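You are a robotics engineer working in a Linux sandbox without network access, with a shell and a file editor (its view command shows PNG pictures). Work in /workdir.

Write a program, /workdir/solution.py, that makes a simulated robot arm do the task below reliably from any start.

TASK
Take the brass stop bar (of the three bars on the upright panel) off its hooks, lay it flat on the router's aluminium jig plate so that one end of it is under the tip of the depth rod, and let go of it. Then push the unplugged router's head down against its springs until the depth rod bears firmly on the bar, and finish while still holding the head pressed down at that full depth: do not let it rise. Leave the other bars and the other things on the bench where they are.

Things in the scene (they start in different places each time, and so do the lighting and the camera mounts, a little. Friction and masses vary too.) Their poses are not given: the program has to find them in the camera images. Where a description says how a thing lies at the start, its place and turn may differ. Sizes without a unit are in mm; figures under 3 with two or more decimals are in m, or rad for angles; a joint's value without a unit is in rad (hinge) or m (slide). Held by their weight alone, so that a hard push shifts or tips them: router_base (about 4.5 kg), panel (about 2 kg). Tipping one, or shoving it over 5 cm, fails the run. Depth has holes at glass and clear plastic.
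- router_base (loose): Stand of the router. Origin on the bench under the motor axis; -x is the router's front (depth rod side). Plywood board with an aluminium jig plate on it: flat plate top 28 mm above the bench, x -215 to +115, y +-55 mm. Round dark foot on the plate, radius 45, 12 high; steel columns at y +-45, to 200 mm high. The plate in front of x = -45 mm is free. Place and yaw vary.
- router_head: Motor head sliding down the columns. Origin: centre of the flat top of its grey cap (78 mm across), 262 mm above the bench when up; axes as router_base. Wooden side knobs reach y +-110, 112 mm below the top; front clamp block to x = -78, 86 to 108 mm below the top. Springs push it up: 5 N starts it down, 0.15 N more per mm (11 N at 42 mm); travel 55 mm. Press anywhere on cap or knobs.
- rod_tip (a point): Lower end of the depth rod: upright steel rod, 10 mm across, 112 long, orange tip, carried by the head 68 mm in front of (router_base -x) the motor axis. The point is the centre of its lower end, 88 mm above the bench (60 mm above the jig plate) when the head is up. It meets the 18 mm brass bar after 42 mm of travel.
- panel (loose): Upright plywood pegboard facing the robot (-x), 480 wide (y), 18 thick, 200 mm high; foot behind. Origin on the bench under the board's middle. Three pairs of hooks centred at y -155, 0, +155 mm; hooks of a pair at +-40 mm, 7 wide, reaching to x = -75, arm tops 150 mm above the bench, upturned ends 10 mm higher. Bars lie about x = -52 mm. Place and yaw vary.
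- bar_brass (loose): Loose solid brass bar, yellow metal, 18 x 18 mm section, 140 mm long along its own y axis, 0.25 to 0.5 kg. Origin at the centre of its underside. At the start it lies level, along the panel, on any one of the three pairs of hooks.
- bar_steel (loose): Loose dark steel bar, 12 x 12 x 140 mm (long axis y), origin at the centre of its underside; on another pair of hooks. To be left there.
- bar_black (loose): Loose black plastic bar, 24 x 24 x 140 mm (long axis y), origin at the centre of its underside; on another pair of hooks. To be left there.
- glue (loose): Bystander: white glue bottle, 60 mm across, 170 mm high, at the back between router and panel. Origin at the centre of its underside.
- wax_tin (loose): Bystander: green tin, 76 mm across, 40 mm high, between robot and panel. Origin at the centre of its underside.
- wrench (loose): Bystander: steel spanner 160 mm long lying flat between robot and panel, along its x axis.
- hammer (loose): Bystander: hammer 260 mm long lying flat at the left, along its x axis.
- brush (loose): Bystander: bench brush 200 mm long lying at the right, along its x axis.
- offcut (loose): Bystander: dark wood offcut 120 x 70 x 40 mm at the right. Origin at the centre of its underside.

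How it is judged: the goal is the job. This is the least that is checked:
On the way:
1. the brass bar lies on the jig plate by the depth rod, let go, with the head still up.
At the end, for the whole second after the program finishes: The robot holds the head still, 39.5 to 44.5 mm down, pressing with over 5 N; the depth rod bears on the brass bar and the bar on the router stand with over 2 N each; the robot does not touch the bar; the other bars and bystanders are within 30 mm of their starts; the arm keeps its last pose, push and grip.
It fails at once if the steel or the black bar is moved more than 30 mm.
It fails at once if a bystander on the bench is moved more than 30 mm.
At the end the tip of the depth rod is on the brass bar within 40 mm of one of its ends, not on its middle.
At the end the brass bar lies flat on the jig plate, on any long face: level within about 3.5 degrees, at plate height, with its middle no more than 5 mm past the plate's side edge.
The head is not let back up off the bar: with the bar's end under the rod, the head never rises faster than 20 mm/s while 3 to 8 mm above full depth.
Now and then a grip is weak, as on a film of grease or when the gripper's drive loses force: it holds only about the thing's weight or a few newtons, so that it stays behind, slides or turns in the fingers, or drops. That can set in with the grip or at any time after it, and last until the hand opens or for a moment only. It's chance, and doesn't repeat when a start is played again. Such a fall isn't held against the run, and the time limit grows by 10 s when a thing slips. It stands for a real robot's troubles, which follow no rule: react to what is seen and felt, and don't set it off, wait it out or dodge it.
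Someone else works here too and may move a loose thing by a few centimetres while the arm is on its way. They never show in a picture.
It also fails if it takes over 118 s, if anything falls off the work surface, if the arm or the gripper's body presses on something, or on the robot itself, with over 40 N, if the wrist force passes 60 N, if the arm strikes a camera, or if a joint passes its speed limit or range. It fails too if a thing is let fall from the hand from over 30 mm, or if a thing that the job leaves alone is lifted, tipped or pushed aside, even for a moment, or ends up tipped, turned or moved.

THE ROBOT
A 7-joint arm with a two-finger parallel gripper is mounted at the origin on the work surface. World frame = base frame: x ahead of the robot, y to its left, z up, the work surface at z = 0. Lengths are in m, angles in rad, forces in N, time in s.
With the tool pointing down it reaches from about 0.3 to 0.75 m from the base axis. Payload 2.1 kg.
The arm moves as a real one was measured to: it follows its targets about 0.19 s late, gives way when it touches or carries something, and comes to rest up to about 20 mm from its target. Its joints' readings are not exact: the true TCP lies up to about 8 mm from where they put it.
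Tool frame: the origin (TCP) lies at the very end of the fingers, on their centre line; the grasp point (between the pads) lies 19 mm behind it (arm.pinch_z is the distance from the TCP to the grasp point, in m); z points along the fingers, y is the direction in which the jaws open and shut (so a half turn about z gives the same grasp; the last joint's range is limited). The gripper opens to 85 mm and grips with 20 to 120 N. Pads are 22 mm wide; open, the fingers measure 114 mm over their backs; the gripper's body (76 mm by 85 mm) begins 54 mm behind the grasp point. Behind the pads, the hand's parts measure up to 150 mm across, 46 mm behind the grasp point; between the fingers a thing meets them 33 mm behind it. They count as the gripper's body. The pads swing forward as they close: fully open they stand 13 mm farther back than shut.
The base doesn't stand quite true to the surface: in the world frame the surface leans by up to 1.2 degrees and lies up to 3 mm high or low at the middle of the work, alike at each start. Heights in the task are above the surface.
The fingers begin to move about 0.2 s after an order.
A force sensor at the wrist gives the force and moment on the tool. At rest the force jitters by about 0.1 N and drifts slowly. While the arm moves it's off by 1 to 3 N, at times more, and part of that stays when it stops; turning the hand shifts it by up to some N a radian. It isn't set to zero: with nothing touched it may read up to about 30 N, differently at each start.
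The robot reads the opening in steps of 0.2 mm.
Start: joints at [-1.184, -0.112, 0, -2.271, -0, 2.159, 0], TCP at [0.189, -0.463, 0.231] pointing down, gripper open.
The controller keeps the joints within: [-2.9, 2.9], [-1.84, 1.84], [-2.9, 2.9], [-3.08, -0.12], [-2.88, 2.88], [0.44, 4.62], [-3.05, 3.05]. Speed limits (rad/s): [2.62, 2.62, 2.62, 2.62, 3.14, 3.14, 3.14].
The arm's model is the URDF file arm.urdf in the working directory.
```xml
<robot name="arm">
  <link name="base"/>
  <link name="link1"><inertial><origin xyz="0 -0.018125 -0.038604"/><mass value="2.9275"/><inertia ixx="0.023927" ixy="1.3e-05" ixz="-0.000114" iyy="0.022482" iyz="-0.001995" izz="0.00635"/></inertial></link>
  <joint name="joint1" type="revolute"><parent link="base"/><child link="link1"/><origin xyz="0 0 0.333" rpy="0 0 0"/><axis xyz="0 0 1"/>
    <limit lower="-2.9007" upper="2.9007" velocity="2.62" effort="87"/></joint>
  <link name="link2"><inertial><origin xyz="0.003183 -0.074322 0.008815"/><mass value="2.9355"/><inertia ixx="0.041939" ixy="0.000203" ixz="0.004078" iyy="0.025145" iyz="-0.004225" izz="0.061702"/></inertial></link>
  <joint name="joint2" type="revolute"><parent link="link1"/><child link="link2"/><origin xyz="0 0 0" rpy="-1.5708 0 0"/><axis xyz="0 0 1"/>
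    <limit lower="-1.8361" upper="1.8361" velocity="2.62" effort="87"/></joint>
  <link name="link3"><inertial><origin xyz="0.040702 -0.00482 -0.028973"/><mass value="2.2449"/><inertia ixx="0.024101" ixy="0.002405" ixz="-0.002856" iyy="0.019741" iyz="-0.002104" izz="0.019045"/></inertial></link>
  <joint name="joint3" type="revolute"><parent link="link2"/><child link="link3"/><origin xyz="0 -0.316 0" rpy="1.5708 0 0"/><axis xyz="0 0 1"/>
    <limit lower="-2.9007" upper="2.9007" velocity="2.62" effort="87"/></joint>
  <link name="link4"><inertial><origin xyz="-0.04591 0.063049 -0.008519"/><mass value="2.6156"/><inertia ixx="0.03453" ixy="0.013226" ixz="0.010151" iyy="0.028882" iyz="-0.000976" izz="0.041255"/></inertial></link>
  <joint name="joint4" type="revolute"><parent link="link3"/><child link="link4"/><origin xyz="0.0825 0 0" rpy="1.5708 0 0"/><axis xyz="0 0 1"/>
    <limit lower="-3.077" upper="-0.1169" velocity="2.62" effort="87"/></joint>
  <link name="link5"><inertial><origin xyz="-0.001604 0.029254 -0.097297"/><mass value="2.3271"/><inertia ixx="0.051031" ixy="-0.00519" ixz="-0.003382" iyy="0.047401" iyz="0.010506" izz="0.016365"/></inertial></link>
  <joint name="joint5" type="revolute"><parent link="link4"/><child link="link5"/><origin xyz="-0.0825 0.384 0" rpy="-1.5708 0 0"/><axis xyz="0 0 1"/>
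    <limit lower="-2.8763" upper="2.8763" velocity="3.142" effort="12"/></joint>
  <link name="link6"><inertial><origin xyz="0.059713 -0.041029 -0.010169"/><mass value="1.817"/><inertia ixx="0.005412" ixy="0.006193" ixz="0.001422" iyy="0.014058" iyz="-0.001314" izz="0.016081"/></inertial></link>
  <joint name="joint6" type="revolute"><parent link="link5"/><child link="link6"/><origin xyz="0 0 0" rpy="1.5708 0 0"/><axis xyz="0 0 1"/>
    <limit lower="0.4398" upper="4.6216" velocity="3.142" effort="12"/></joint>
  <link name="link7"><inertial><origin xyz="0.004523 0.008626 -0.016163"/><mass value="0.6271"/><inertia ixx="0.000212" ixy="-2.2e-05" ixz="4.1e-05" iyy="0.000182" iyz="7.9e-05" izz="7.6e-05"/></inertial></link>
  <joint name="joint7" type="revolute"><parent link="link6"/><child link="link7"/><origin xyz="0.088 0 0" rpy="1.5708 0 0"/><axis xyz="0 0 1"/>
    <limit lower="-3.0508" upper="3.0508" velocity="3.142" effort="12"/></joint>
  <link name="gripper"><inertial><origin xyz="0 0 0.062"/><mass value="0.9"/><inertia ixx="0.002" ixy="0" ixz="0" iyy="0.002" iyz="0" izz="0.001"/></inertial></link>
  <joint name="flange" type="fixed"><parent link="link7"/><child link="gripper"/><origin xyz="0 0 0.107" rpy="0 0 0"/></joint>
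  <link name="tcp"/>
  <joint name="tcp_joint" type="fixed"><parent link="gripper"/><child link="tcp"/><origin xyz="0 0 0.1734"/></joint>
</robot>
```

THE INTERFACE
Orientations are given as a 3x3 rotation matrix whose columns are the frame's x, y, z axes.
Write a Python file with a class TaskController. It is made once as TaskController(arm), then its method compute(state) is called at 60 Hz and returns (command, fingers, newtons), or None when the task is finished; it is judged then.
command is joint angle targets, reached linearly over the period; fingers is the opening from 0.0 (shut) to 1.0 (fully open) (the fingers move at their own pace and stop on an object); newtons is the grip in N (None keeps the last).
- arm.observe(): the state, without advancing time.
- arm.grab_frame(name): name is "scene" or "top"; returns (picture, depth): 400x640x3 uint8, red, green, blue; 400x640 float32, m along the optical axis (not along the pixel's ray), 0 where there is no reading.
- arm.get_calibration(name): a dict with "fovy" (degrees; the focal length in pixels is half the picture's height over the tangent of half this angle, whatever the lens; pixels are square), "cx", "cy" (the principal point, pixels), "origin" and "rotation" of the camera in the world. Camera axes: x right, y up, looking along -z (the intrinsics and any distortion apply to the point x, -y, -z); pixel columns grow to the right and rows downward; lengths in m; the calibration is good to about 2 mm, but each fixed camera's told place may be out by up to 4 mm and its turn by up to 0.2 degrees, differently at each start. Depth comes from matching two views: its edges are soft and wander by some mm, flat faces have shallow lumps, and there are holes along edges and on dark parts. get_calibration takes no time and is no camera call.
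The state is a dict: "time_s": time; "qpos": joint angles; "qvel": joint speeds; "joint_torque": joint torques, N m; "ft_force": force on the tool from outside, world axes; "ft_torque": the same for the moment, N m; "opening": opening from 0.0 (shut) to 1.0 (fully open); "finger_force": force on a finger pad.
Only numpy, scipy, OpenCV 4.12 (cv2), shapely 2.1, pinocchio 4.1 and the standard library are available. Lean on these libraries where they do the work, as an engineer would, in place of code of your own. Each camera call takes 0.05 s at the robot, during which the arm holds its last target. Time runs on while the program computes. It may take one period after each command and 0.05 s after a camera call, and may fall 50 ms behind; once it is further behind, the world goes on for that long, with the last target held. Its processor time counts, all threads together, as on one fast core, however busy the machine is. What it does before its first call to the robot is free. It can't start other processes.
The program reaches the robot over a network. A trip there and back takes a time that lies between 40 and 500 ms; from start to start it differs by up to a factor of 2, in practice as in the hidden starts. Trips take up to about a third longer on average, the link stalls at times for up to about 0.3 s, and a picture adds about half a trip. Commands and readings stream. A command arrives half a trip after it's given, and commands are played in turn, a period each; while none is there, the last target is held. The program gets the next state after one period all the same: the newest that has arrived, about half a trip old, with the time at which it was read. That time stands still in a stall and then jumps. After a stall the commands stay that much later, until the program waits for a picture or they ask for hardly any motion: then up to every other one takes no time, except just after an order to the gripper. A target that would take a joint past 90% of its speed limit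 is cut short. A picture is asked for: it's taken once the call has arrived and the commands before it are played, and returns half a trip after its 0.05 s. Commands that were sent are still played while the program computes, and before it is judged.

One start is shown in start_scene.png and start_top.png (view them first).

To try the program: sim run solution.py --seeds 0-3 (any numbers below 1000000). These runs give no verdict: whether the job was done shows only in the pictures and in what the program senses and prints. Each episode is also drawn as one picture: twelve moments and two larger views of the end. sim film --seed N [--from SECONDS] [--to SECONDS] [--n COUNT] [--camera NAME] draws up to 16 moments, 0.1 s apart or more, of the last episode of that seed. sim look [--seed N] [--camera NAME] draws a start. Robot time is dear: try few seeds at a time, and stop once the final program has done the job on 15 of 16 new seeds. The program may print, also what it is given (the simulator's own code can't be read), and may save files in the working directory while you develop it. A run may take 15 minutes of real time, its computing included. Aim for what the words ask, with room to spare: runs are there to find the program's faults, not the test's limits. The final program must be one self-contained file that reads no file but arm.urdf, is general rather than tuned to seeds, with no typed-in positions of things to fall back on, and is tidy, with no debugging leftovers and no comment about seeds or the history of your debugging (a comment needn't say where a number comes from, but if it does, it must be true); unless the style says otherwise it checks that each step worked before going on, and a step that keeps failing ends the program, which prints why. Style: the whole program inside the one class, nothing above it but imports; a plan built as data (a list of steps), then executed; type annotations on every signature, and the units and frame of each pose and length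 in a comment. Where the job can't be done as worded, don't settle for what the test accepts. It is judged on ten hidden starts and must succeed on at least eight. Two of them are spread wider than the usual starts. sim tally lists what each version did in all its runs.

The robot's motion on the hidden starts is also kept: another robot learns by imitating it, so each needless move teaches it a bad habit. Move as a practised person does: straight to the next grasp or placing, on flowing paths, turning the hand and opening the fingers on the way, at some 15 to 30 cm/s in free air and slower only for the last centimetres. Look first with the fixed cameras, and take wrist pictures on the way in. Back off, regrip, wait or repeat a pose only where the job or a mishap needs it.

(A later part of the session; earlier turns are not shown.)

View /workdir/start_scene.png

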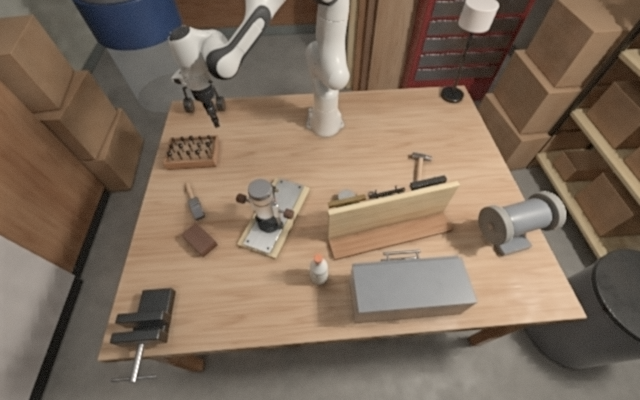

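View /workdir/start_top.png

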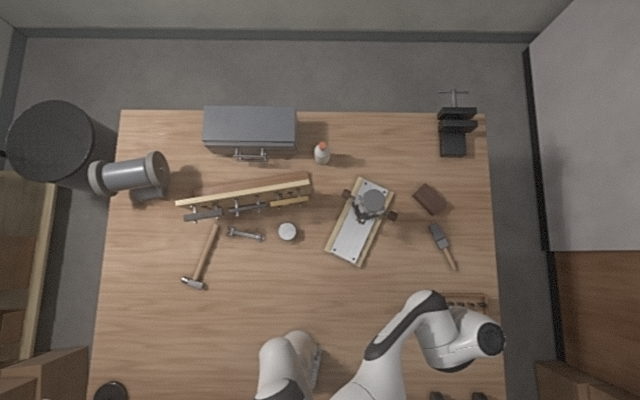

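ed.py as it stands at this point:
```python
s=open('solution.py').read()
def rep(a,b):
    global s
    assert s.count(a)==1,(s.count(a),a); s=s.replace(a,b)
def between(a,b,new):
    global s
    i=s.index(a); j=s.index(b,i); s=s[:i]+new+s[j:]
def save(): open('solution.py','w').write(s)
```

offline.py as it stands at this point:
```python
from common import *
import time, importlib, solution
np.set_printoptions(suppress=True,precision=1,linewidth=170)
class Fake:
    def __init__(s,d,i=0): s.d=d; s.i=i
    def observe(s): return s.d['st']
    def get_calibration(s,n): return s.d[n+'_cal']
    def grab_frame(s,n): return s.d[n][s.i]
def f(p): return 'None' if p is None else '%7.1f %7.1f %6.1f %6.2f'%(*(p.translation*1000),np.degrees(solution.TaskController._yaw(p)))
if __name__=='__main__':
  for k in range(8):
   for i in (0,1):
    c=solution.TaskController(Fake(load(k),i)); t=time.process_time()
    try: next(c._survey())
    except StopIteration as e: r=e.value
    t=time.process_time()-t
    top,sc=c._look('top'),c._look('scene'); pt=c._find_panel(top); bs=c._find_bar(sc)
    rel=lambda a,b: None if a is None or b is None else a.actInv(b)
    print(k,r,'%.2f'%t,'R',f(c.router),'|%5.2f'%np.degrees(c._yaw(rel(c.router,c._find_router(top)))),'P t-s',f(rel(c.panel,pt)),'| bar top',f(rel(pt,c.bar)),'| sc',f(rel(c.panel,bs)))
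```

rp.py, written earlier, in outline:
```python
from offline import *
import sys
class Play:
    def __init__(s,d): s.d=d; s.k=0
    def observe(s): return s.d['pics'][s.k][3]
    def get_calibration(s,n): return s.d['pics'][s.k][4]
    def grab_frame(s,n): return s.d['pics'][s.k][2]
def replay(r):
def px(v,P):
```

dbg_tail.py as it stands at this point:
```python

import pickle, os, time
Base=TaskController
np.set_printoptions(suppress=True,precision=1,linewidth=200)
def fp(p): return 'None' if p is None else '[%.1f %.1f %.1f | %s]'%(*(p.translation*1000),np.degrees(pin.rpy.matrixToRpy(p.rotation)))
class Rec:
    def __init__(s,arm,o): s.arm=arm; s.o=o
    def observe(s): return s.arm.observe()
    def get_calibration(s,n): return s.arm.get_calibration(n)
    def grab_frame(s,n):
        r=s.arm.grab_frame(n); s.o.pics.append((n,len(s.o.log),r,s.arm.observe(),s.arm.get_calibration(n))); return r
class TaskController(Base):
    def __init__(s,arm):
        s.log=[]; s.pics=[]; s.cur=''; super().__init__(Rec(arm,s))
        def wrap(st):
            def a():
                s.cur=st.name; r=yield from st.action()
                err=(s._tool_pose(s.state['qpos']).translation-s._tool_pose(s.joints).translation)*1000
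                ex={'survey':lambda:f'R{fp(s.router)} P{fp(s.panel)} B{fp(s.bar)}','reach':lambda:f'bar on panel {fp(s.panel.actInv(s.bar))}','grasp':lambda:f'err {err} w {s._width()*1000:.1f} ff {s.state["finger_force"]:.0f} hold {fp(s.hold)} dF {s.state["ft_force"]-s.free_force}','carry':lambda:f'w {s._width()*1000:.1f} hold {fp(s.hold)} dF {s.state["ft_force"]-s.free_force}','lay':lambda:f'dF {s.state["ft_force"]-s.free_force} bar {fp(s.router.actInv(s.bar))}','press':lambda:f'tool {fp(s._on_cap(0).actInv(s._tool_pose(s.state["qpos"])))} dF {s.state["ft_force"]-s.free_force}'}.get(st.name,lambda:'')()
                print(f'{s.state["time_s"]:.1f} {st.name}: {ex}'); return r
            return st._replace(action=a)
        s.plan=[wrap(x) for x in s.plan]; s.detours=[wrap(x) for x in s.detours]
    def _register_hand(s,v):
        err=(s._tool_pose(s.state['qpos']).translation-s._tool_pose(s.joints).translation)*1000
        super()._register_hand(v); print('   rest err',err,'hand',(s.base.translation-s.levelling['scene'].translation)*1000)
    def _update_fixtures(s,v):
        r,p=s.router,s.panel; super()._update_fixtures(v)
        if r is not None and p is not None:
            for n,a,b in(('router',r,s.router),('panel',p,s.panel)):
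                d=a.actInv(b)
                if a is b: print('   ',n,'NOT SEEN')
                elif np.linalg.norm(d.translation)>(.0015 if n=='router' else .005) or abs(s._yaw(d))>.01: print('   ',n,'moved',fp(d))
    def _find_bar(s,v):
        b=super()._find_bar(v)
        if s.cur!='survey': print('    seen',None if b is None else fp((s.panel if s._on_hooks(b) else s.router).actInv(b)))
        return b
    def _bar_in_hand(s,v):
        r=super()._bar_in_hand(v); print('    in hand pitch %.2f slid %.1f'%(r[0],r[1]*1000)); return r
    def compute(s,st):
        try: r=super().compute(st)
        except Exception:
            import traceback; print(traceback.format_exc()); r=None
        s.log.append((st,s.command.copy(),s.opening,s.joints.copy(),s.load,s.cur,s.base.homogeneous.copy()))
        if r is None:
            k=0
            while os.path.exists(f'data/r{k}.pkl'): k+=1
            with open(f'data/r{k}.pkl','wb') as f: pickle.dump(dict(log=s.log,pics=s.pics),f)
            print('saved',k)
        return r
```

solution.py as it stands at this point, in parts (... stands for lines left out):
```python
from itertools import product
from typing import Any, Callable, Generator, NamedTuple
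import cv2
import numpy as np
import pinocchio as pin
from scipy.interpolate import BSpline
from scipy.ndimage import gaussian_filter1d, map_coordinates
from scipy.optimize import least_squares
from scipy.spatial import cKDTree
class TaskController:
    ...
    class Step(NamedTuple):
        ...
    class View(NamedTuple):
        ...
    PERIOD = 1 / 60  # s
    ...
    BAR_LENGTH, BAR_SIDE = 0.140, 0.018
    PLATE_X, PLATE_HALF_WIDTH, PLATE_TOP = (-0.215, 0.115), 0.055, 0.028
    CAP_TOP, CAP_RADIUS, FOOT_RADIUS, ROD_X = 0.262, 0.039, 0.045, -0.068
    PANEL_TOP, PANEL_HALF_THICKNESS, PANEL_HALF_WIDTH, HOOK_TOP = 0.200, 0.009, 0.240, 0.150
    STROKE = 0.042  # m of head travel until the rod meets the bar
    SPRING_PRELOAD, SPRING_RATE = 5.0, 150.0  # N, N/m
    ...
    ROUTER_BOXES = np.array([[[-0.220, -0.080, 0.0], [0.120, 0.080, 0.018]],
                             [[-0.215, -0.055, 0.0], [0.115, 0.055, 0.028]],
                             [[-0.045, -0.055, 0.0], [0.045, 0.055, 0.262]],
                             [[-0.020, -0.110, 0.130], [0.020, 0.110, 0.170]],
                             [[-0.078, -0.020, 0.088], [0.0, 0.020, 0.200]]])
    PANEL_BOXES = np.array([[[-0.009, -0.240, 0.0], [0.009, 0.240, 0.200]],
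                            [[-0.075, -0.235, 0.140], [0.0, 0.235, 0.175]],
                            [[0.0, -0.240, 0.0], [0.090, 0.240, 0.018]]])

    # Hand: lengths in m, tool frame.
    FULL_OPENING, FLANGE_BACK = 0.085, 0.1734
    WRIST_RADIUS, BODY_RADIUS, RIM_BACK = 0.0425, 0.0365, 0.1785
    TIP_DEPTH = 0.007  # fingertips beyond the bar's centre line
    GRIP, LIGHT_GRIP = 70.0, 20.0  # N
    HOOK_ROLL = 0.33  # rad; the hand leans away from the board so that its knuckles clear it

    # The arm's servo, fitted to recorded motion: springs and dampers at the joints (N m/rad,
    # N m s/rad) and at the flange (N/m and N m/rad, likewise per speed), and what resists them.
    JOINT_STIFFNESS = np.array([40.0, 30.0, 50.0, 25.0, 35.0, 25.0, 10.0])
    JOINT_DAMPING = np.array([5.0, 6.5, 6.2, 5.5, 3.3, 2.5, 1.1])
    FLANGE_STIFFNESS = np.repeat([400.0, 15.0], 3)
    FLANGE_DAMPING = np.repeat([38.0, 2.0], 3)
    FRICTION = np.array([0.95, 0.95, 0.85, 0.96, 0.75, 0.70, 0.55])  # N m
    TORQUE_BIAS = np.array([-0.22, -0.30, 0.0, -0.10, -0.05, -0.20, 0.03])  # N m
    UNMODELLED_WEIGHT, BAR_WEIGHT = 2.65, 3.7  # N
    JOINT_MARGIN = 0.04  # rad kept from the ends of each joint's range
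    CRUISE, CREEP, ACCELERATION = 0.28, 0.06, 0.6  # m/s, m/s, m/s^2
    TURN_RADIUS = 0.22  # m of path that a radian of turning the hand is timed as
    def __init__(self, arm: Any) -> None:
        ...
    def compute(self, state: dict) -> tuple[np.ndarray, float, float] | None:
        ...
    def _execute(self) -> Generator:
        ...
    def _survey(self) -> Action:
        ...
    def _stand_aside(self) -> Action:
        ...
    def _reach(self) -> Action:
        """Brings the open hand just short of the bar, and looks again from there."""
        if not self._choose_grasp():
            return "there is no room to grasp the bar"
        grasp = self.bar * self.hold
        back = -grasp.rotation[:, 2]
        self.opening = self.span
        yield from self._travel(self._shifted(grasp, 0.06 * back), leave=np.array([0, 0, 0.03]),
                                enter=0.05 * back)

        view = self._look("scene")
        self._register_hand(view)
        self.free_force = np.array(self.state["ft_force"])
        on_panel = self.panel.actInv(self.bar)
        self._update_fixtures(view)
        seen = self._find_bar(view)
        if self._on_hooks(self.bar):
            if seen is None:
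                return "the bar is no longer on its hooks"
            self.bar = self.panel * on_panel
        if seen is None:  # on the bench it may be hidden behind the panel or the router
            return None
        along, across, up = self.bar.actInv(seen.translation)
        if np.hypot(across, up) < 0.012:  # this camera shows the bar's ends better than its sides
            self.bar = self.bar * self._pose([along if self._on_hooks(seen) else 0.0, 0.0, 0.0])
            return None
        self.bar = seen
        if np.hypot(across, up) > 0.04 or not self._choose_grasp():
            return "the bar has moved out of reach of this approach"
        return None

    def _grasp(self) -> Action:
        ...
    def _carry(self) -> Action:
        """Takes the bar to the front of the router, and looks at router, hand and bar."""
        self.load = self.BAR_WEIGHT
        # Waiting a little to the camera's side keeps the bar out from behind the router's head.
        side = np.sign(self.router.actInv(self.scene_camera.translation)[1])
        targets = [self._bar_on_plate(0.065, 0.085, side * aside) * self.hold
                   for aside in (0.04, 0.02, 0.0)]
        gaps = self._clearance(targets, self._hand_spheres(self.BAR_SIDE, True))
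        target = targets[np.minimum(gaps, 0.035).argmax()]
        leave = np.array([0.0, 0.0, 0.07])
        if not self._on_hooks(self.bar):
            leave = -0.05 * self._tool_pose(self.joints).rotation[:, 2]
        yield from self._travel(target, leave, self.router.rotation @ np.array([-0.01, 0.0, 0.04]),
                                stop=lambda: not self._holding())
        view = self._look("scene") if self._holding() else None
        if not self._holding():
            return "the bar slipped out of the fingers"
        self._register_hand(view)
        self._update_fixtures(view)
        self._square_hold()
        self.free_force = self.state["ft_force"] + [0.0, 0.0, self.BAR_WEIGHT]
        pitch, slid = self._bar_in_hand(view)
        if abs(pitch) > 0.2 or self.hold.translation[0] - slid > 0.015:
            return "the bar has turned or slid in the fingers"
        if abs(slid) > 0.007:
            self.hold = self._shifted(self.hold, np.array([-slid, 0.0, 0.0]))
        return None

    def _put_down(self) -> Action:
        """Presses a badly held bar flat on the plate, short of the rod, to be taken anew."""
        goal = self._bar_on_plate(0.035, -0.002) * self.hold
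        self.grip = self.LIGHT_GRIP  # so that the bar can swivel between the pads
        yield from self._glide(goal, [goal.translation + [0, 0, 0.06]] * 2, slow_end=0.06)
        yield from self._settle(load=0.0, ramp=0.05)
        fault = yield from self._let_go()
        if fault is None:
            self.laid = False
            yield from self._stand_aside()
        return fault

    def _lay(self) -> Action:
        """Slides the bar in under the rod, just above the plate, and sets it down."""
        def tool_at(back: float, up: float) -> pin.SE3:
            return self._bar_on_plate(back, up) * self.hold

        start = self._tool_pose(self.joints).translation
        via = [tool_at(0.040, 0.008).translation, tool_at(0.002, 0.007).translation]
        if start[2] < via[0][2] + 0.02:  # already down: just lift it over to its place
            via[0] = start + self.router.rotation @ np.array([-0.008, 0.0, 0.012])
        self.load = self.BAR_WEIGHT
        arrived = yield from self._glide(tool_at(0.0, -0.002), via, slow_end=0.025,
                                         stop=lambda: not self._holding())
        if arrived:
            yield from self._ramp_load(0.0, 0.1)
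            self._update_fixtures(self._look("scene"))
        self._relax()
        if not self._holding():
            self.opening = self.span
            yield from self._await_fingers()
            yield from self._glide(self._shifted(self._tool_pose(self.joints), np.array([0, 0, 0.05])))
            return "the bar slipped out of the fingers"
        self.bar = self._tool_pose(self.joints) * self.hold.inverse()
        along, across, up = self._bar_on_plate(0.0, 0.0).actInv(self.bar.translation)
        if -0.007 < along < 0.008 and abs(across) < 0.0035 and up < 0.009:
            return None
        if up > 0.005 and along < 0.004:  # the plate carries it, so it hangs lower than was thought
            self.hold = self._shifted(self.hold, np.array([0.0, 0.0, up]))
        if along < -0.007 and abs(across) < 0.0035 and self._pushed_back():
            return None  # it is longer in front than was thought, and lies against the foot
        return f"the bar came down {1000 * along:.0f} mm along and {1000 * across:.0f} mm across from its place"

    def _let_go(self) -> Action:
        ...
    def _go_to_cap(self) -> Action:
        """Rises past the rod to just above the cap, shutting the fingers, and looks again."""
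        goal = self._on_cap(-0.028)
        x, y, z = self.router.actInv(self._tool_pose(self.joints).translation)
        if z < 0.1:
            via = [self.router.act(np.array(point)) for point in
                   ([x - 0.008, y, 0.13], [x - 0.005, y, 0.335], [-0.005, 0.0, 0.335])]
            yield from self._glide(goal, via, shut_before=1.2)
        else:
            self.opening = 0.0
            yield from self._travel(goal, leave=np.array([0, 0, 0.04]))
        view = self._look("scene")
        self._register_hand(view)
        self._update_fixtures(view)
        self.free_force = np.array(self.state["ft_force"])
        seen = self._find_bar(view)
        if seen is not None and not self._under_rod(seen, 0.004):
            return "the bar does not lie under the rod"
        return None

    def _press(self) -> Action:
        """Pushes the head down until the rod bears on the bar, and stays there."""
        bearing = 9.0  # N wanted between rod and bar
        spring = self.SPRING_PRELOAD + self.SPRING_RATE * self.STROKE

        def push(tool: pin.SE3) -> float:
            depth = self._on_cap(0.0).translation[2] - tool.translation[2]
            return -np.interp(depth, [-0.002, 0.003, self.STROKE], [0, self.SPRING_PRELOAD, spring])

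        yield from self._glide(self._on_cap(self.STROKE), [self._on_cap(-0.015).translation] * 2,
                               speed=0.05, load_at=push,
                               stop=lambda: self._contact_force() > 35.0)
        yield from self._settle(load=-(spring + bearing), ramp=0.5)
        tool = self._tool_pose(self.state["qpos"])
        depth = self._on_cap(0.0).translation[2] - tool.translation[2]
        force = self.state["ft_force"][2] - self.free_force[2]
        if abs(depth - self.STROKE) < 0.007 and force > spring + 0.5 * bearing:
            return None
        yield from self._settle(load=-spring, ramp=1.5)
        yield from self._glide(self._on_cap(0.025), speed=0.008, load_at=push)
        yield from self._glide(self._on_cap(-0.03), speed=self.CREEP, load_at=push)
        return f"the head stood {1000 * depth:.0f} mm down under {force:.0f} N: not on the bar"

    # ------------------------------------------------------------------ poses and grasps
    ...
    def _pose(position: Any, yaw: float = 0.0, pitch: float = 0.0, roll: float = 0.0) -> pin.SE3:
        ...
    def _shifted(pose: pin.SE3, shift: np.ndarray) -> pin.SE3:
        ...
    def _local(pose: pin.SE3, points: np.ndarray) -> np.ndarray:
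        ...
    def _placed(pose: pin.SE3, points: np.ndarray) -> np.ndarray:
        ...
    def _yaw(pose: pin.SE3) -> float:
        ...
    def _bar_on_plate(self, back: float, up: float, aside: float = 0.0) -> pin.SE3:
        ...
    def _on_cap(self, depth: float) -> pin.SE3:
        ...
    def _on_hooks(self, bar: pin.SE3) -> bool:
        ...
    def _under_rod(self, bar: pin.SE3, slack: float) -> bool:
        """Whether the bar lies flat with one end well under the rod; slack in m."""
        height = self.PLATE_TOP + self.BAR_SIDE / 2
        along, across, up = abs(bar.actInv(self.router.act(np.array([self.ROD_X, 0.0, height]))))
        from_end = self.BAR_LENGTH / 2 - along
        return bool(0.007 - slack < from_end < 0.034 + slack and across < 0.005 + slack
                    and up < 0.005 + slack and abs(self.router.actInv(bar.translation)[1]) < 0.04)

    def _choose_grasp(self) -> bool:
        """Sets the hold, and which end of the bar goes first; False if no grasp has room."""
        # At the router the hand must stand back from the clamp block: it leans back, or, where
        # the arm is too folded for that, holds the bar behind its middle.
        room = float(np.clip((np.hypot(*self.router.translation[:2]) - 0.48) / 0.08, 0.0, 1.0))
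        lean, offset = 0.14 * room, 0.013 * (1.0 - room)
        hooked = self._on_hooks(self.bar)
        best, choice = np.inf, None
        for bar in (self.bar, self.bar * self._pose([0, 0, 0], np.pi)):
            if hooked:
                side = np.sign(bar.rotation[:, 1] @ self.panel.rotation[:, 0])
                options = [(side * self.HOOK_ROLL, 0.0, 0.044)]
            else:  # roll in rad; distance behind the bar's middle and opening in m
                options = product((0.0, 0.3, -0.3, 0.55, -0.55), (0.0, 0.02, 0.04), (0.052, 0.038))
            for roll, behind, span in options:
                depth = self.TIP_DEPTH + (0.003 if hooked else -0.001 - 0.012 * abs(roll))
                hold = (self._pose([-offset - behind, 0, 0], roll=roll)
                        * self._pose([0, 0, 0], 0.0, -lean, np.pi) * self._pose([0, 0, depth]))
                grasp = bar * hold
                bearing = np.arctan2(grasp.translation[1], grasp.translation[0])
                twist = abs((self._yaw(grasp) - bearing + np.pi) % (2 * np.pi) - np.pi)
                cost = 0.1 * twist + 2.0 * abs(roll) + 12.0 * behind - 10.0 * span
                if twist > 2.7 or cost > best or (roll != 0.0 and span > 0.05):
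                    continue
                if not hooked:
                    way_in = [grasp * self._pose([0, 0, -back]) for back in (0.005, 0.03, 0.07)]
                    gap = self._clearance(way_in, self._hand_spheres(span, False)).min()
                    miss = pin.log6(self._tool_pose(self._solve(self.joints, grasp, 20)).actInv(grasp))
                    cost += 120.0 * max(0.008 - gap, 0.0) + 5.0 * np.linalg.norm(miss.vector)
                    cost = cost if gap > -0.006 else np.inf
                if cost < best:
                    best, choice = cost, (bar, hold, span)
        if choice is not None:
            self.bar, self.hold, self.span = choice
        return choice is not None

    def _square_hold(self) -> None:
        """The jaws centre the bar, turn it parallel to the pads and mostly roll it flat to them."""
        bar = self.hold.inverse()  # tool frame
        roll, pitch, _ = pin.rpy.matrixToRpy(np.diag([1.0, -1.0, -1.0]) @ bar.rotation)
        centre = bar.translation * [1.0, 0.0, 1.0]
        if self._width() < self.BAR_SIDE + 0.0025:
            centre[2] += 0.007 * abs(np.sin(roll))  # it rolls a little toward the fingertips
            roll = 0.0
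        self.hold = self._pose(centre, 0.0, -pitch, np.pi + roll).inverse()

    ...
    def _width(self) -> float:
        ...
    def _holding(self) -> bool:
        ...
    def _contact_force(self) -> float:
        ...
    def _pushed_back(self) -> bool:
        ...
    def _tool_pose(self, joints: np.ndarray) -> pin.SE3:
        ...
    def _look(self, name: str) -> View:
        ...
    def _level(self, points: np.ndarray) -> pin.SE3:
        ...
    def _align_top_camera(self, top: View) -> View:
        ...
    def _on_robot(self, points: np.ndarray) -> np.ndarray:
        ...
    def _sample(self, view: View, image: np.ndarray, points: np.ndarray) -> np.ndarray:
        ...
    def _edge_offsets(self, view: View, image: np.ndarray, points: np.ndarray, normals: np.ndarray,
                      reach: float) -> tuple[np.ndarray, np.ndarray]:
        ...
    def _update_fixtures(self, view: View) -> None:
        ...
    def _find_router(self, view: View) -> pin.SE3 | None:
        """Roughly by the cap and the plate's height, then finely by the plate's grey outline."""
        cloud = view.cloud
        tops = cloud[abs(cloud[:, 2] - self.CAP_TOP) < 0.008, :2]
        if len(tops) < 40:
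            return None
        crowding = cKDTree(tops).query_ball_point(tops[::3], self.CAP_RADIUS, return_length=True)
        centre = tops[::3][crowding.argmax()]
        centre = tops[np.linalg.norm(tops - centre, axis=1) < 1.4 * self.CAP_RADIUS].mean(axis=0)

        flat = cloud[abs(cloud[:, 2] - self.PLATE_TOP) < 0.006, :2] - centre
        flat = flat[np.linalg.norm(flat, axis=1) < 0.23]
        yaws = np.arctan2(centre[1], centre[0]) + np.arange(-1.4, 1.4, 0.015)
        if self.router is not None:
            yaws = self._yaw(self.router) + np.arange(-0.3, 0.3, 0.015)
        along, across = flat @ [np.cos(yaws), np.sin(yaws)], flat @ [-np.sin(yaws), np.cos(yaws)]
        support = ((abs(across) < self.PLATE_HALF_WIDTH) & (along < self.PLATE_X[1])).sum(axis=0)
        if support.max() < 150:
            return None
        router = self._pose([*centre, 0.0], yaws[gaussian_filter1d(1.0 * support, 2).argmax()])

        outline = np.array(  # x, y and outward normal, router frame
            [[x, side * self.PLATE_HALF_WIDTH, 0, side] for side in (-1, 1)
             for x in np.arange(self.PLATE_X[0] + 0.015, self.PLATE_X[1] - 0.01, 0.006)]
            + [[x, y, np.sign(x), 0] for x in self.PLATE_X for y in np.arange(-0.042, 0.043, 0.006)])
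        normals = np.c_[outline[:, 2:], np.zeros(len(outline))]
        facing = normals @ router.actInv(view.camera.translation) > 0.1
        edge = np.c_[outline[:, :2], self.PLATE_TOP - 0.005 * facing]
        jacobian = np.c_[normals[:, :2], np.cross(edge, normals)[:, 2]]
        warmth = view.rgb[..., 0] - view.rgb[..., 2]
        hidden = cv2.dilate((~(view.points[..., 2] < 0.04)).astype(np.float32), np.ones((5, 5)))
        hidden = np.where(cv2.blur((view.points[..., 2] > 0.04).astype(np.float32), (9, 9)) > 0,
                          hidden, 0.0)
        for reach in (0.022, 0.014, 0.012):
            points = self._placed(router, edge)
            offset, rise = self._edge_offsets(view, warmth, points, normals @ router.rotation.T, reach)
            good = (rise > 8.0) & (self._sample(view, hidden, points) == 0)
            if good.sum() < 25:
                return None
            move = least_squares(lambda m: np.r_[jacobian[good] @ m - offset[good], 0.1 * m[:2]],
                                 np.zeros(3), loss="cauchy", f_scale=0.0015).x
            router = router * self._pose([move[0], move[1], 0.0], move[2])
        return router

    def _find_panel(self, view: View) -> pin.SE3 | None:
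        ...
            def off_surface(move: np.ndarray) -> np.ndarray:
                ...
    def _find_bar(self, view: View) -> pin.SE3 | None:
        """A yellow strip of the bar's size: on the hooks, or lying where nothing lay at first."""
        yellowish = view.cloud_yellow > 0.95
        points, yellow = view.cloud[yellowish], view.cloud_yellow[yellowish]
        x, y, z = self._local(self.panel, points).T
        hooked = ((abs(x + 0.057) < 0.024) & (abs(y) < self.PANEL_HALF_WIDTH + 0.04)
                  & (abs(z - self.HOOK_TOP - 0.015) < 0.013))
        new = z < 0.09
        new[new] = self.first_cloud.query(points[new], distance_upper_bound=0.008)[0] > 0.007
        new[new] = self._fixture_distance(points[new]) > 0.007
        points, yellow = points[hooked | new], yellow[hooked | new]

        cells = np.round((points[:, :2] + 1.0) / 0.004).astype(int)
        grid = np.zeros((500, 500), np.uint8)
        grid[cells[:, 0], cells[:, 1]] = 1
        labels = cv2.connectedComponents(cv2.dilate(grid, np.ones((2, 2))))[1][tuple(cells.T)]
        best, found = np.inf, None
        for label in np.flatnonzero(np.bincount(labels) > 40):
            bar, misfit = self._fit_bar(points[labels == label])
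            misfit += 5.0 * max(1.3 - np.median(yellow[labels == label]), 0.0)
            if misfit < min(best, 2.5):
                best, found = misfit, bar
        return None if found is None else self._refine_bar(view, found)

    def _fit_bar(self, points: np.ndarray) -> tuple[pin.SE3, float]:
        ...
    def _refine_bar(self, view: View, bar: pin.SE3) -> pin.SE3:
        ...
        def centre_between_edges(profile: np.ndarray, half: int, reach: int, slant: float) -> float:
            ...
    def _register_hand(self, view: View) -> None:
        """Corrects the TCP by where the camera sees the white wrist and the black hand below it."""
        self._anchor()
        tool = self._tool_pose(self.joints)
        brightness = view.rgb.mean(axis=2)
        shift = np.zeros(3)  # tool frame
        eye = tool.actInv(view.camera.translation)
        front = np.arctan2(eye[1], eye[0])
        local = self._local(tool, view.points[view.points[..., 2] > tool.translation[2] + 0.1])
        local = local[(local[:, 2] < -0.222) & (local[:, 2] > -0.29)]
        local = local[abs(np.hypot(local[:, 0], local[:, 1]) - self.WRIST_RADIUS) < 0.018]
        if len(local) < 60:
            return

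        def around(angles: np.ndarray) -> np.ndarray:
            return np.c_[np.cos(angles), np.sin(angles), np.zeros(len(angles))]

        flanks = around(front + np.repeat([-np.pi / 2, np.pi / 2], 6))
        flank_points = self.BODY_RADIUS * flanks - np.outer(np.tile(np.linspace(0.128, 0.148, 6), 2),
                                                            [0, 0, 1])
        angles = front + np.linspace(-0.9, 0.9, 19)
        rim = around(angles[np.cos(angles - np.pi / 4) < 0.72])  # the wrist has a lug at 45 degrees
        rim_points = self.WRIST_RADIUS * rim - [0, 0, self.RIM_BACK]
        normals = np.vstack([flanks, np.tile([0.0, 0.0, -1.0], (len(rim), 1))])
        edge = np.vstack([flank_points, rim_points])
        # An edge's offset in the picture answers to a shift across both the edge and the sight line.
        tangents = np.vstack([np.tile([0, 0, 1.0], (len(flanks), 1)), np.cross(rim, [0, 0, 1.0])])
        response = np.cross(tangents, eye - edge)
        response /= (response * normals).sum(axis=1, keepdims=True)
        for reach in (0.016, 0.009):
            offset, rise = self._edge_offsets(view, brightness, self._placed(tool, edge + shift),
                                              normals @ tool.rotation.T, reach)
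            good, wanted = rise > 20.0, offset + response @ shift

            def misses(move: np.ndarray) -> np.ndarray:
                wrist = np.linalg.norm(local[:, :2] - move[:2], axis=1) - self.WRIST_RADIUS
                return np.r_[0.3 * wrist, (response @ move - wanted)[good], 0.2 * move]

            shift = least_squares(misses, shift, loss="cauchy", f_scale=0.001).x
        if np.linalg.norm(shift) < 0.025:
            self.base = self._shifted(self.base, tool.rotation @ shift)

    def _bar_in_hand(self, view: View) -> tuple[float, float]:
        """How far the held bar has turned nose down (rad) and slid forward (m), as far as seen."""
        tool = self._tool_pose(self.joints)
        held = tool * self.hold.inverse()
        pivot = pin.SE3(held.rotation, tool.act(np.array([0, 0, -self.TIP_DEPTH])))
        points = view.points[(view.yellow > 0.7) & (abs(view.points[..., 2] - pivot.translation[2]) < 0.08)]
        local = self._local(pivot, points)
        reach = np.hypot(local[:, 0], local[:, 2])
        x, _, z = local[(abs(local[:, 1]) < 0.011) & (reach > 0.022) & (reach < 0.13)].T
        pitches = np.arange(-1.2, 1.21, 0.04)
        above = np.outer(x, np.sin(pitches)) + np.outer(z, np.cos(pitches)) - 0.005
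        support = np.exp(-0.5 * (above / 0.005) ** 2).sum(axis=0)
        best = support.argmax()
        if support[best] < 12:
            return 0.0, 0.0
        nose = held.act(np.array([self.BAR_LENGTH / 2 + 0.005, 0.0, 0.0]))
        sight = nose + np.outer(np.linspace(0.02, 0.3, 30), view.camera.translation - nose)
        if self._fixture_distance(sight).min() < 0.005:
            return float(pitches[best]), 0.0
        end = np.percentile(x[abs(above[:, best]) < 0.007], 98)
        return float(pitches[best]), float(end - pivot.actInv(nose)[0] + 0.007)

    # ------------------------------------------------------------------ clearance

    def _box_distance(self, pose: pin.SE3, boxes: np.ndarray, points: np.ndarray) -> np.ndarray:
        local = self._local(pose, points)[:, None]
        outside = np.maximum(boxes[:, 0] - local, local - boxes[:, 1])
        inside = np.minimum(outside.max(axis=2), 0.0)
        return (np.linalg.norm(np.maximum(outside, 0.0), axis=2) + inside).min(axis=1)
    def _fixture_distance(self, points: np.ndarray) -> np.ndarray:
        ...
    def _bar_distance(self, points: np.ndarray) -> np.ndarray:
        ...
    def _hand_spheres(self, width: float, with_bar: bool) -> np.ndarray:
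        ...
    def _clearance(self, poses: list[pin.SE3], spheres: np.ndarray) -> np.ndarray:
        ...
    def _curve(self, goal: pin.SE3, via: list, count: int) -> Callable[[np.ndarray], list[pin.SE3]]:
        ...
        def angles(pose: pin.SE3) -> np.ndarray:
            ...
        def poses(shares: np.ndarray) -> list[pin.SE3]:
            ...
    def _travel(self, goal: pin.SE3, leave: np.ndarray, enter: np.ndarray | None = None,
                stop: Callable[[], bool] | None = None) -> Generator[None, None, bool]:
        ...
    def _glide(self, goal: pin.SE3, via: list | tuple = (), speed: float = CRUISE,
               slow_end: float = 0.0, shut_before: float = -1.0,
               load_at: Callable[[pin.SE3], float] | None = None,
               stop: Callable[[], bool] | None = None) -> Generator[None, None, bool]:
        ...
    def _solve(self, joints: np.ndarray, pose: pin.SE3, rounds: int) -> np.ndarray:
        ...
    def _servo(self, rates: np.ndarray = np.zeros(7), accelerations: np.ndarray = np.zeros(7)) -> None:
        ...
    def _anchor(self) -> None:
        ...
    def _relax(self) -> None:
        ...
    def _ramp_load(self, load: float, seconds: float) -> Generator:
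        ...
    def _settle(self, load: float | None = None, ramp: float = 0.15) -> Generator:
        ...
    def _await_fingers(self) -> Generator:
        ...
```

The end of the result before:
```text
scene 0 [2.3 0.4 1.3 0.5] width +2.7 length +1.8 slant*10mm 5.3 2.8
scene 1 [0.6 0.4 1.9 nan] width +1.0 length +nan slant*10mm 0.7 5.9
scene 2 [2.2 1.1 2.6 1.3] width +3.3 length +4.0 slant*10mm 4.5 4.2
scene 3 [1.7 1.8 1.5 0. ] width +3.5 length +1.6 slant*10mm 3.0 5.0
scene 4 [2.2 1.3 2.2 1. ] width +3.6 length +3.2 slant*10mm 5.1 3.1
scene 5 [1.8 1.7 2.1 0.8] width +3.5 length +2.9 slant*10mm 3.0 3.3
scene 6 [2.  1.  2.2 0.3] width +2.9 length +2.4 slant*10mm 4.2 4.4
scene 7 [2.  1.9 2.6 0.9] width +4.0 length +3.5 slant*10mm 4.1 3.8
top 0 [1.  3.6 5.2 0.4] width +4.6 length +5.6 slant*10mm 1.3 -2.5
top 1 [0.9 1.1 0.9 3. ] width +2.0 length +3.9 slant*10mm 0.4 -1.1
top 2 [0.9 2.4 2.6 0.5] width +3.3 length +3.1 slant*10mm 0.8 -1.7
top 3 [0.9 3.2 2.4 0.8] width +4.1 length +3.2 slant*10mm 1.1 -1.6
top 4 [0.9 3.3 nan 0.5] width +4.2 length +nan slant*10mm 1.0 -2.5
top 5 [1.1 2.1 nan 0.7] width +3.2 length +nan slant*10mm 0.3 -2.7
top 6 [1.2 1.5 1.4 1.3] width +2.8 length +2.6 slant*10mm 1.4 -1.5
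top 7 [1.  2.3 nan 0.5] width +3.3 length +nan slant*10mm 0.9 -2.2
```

```bash
cd /workdir; python3 - <<'E'
from ed import *
rep('edge = np.c_[outline[:, :2], self.PLATE_TOP - 0.005 * facing]','edge = np.c_[outline[:, :2], self.PLATE_TOP - 0.003 * facing] + 0.001 * normals  # as it shows')
rep('''        new[new] = self.first_cloud.query(points[new], distance_upper_bound=0.008)[0] > 0.007
''','''        over_plate = np.all(abs(self._local(self.router, points) - [-0.13, 0.0, 0.043])
                            < [0.085, self.PLATE_HALF_WIDTH, 0.010], axis=1)
        new[new] = self.first_cloud.query(points[new], distance_upper_bound=0.008)[0] > 0.007
        new |= over_plate
''')
between('''            bar, misfit = self._fit_bar(''','    def _register_hand','''            bar, misfit = self._fit_bar(view, points[labels == label])
            misfit += 5.0 * max(1.3 - np.median(yellow[labels == label]), 0.0)
            if misfit < min(best, 2.5):
                best, found = misfit, bar
        return found

    def _fit_bar(self, view: View, points: np.ndarray) -> tuple[pin.SE3, float]:
        """The bar's pose from points on it, and a misfit that is under 1 for a good match."""
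        core = points
        for _ in range(3):
            centre = core.mean(axis=0)
            axis = np.linalg.svd(core - centre, full_matrices=False)[2][0]
            yaw, pitch = np.arctan2(axis[1], axis[0]), -np.arcsin(axis[2])
            bar = self._pose(centre, yaw, pitch)
            local = self._local(bar, points)
            near = (abs(local[:, 1]) < 0.014) & (local[:, 2] > np.percentile(local[:, 2], 75) - 0.008)
            if near.sum() < 20:
                return bar, np.inf
            core = points[near]
        ends = np.percentile(local[near, 0], [1, 99])
        across, top = local[near, 1].mean(), np.percentile(local[near, 2], 70)
        missing = self.BAR_LENGTH - np.ptp(ends)
        misfit = abs(missing) / 0.015

        # A short strip is measured from the end past which the camera sees down, if only one is so.
        beyond = [[[end + way * gap, across, top] for gap in (0.008, 0.013, 0.018)]
                  for end, way in zip(ends, (-1, 1))]
        beyond = self._placed(bar, np.array(beyond))
        drop = beyond[..., 2] - self._sample(view, view.points[..., 2], beyond)
        free = np.sum(drop > 0.008, axis=1) >= np.maximum(np.sum(drop <= 0.008, axis=1), 1)
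        half_hidden = missing > 0.008 and free.sum() == 1
        along = ends.mean()
        if half_hidden:
            along, misfit = along + (0.5 if free[0] else -0.5) * missing, missing / 0.03
        bar = bar * self._pose([along, across, top - self.BAR_SIDE / 2])

        rests = np.array([0.0, self.PLATE_TOP, self.HOOK_TOP]) + self.BAR_SIDE / 2
        rise = min(rests - bar.translation[2], key=abs)
        if abs(rise) < 0.006 and abs(pitch) < 0.15:  # it lies flat on the bench, plate or hooks
            bar = self._pose(bar.translation + [0, 0, rise], yaw)
        if missing < 0.03:
            rear, front = (self._bar_outline(view, bar, 1, x - 0.022, x + 0.022) for x in (-0.03, 0.03))
            bar = bar * self._pose([0.0, (rear + front) / 2, 0.0], (front - rear) / 0.06)
            if not half_hidden:
                bar = bar * self._pose([self._bar_outline(view, bar, 0, -0.005, 0.005), 0.0, 0.0])
        return bar, misfit + 5.0 * np.mean(abs(local[:, 1]) > 0.018)

    def _edge_strength(self, view: View, bar: pin.SE3, axis: int, steps: np.ndarray,
                       low: float, high: float) -> np.ndarray:
        """How sharply the picture changes at these steps along the bar's x or y axis (0 or 1).

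        Taken in the plane of its top face, from low to high on the other axis; m, bar frame.
        """
        grid = np.meshgrid(steps, np.arange(low, high, 0.002), indexing="ij")
        points = self._placed(bar, np.dstack([grid[axis], grid[1 - axis],
                                              np.full_like(grid[0], self.BAR_SIDE / 2)]))
        patch = np.dstack([np.log(self._sample(view, view.rgb[..., 1], points) + 10.0),
                           0.8 * self._sample(view, view.yellow, points)])
        return np.linalg.norm(gaussian_filter1d(patch.mean(axis=1), 1.5, axis=0, order=1), axis=1)

    def _bar_outline(self, view: View, bar: pin.SE3, axis: int, low: float, high: float) -> float:
        """The shift (m) along that axis that puts the bar's two opposite edges on the picture's."""
        half, reach = ((self.BAR_LENGTH / 2, 0.012), (self.BAR_SIDE / 2, 0.008))[axis]
        steps = np.arange(-half - 0.03, half + 0.03, 0.001)
        strength = self._edge_strength(view, bar, axis, steps, low, high)
        eye = bar.actInv(view.camera.translation)
        near = np.copysign(half, eye[axis])
        foot = near + self.BAR_SIDE * eye[axis] / eye[2]  # lower edge of the side that is in view
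        shifts = np.arange(-reach, reach + 1e-6, 0.0005)
        at_far, at_near, at_foot = (np.interp(shifts + edge, steps, strength) for edge in (-near, near, foot))
        return float(shifts[(at_far * (at_near + at_foot) * np.exp(-0.5 * (shifts / reach) ** 2)).argmax()])

''')
between('    def _bar_in_hand','        tool = self._tool_pose','''    def _bar_in_hand(self, view: View) -> tuple[float, float, float]:
        """How far the held bar has turned nose down (rad) and lies forward and left (m), if seen."""
''')
between('        if support[best] < 12:','    # ------------------------------------------------------------------ clearance','''        if support[best] < 12:
            return 0.0, 0.0, 0.0
        nose = held.act(np.array([self.BAR_LENGTH / 2 + 0.005, 0.0, 0.0]))
        sight = nose + np.outer(np.linspace(0.02, 0.3, 30), view.camera.translation - nose)
        if self._fixture_distance(sight).min() < 0.005:
            return float(pitches[best]), 0.0, 0.0
        grip_x = self.hold.translation[0]
        end = grip_x + np.percentile(x[abs(above[:, best]) < 0.007], 98) + 0.002
        steps = np.arange(-0.012, 0.012, 0.001)
        strength = self._edge_strength(view, held, 0, end + steps, -0.004, 0.005)
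        end += steps[(strength * np.exp(-0.5 * (steps / 0.009) ** 2)).argmax()]
        left = self._bar_outline(view, held, 1, grip_x + 0.025, max(end - 0.008, grip_x + 0.035))
        return float(pitches[best]), float(end - self.BAR_LENGTH / 2), left

''')
between('        pitch, slid = self._bar_in_hand','    def _put_down','''        pitch, forward, left = self._bar_in_hand(view)
        spare = 0.012 - self._stance()[1] - self.hold.translation[0]  # m the hand may go nearer
        if abs(pitch) > 0.25 or -forward > spare + 0.009:
            return "the bar has turned or slid in the fingers"
        correction = np.array([max(forward, -spare), np.clip(left, -0.005, 0.005), 0.0])
        self.hold = self._shifted(self.hold, -correction)
        return None

''')
between('        # At the router the hand must','        hooked = self._on','''        lean, offset = self._stance()
''')
rep('''    def _choose_grasp(self)''','''    def _stance(self) -> tuple[float, float]:
        """How far the hand leans back (rad) and grips behind the bar's middle (m).

        One or the other keeps it off the router's clamp block. Leaning is better for the grip,
        but close to the base the arm cannot fold that far.
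        """
        room = float(np.clip((np.hypot(*self.router.translation[:2]) - 0.48) / 0.08, 0.0, 1.0))
        return 0.14 * room, 0.013 * (1.0 - room)

    def _choose_grasp(self)''')
rep('''        x, y, z = self.router.actInv(self._tool_pose(self.joints).translation)
        if z < 0.1:
''','''        x, y, z = self.router.actInv(self._tool_pose(self.joints).translation)
        from_bar = z < 0.1  # otherwise it comes from a survey, which has checked the bar
        if from_bar:
''')
rep('''        seen = self._find_bar(view)
        if seen is not None and not self._under_rod(seen, 0.004):''','''        seen = self._find_bar(view) if from_bar else None
        if seen is not None and not self._under_rod(seen, 0.006):''')
rep('0.007 - slack < from_end < 0.034 + slack and across < 0.005 + slack','0.006 - slack < from_end < 0.034 + slack and across < 0.006 + slack')
between('        yield from self._settle(load=-(spring + bearing)','        yield from self._settle(load=-spring','''        yield from self._settle(load=-(spring + bearing), ramp=0.5)
        steady = 0
        for _ in range(120):
            tool = self._tool_pose(self.state["qpos"])
            depth = self._on_cap(0.0).translation[2] - tool.translation[2]
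            force = self.state["ft_force"][2] - self.free_force[2]
            on_bar = abs(depth - self.STROKE) < 0.007 and force > spring + 0.55 * bearing
            steady = steady + 1 if on_bar else 0
            if steady >= 10:
                return None
            yield
''')
rep('''        yield from self._settle(load=-spring, ramp=1.5)''','''        yield from self._ramp_load(-spring, 1.5)''')
rep('centre[2] += 0.007 * abs','centre[2] += 0.012 * abs')
rep('(0.003 if hooked else -0.001 - 0.012 * abs(roll))','(0.004 if hooked else -0.014 * abs(roll))')
rep('0.0425, 0.0365, 0.1785','0.0425, 0.0365, 0.1795')
between('        along, across, up = self._bar_on_plate(0.0, 0.0)','        if -0.007 < along','''        nose = self.bar.act(np.array([0.05, 0.0, 0.0]))  # the spot meant for the rod
        along, across, up = self._bar_on_plate(0.0, 0.0).actInv(nose) - [0.05, 0.0, 0.0]
''')
rep('''        if up > 0.005 and along < 0.004:''','''        if up > 0.005 and along < 0.005:''')
save()
E
sed -i "s/slid %.1f'%(r\[0\],r\[1\]\*1000)/fwd %.1f left %.1f'%(r[0],r[1]*1000,r[2]*1000)/" dbg_tail.py
python3 offline.py | cut -c 88-; python3 - <<'E'
from rp import *
for r in range(1,10):
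    for k,n,c,v,d in replay(r):
        st=d['log'][max(min(d['pics'][k][1]-1,len(d['log'])-1),0)][5]
        if st=='carry' and n=='scene': h=(-5.3,-4.2) if r==1 else (-37,-8.1) if (r,k)==(8,12) else (1.6,-8.1); c.hold=c._pose([h[0]/1000,0,-.0065],0,np.radians(h[1]),np.pi); print(r,k,'hand',np.array(c._bar_in_hand(v))*[57,1000,1000])
        elif k>3 and st!='lay': b=c._find_bar(v); print('   ',k,st,n,f(None if b is None else c.router.actInv(b)), b is not None and c._under_rod(b,.006 if n=='scene' else 0))
E
```

```text
| bar top   -50.1   -11.5  159.0  89.86 | sc   -48.3    -0.2  159.0 -89.09
| bar top   -49.6    -8.1  159.0  90.35 | sc   -47.5    -3.2  159.0 -89.00
| bar top   -52.6   155.1  159.0 -87.86 | sc   -45.6   151.3  159.0  90.83
| bar top   -51.0   160.0  159.0 -91.84 | sc   -45.2   148.6  159.0  90.05
| bar top   -52.5   145.2  159.0 -89.64 | sc   -49.5   156.1  159.0  89.30
| bar top   -51.9   151.0  159.0 -90.44 | sc   -49.8   156.8  159.0  89.24
| bar top   -52.8   155.7  159.0 -89.97 | sc   -45.3   150.5  159.0  91.12
| bar top   -52.3   158.1  159.0 -88.86 | sc   -44.4   155.9  159.0  90.65
| bar top   -52.9  -138.9  159.0 -90.67 | sc   -44.4  -149.4  159.0  90.22
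| bar top   -54.0  -142.9  159.0 -90.66 | sc   -45.0  -149.0  159.0  90.01
| bar top   -51.4    13.8  159.0  89.90 | sc   -49.2     1.1  159.0 -90.88
| bar top   -51.3     8.3  159.0  90.09 | sc   -49.0    15.3  159.0 -91.72
| bar top   -52.0   147.0  159.0  90.17 | sc   -50.3   146.9  159.0 -89.24
| bar top   -51.2   149.8  159.0  89.27 | sc   -50.6   146.3  159.0 -89.38
| bar top   -50.2   160.7  159.0 -90.74 | sc   -49.7   152.5  159.0  89.02
| bar top   -50.7   150.5  159.0 -90.16 | sc   -49.2   145.2  159.0  89.53
1 3 hand [-4.6  0.   0. ]
    4 go to cap scene None False
2 3 hand [-4.6 -1.4  0. ]
    4 go to cap scene  -139.7     1.5   37.0   0.96 False
3 3 hand [-4.6 -2.5  2. ]
    4 go to cap scene  -113.4     3.0   37.0   0.81 True
4 3 hand [-6.8 -2.1 -1. ]
    6 go to cap scene None False
5 3 hand [-4.6 -3.6 -1. ]
    5 go to cap scene  -111.5     1.6   37.0  -0.92 True
6 3 hand [-4.6  0.2 -2. ]
    5 go to cap scene  -137.0     0.2   37.0   1.09 True
    6 survey scene  -115.5     0.5   37.0   1.14 True
    7 survey top  -110.8    -0.8   37.0 -178.30 True
    8 go to cap scene  -134.1     0.5   37.0   1.04 True
7 3 hand [-6.8  4.8  1. ]
    6 go to cap scene None False
8 3 hand [-6.8 -4.   2.5]
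    5 go to cap scene  -130.1     6.1   37.0   0.85 True
    6 survey scene  -137.5     7.2   37.0   1.00 True
    7 survey top  -112.0     5.2   37.0 -178.62 False
    8 go to cap scene None False
    9 survey scene  -131.3     5.6   37.0   1.15 True
    10 survey top  -113.0     6.0   37.0 -178.12 False
    11 reach scene None False
8 12 hand [ 6.8 -0.9  6. ]
    14 go to cap scene None False
9 3 hand [ -6.8 -12.4   0. ]
    4 survey scene  -163.9     0.5   37.0   1.40 False
    5 survey top  -159.8     1.8   37.0 -179.49 False
    6 reach scene  -168.5     1.7   37.0  -1.60 False
9 7 hand [2.3 0.  0. ]
    9 go to cap scene  -120.4     0.5   37.0   0.36 True
    10 survey scene  -120.2     0.2   37.0   0.83 True
    11 survey top  -114.4     0.7   37.0 -179.86 True
    12 reach scene  -121.4     0.5   37.0  -0.95 True
9 13 hand [ 2.3 16.   1. ]
    15 go to cap scene  -105.5    -0.3   37.0  -1.15 True
    16 survey scene None False
    17 survey top  -105.5     1.7   37.0 -179.30 True
    18 go to cap scene  -107.0    -0.9   37.0  -2.28 True
```

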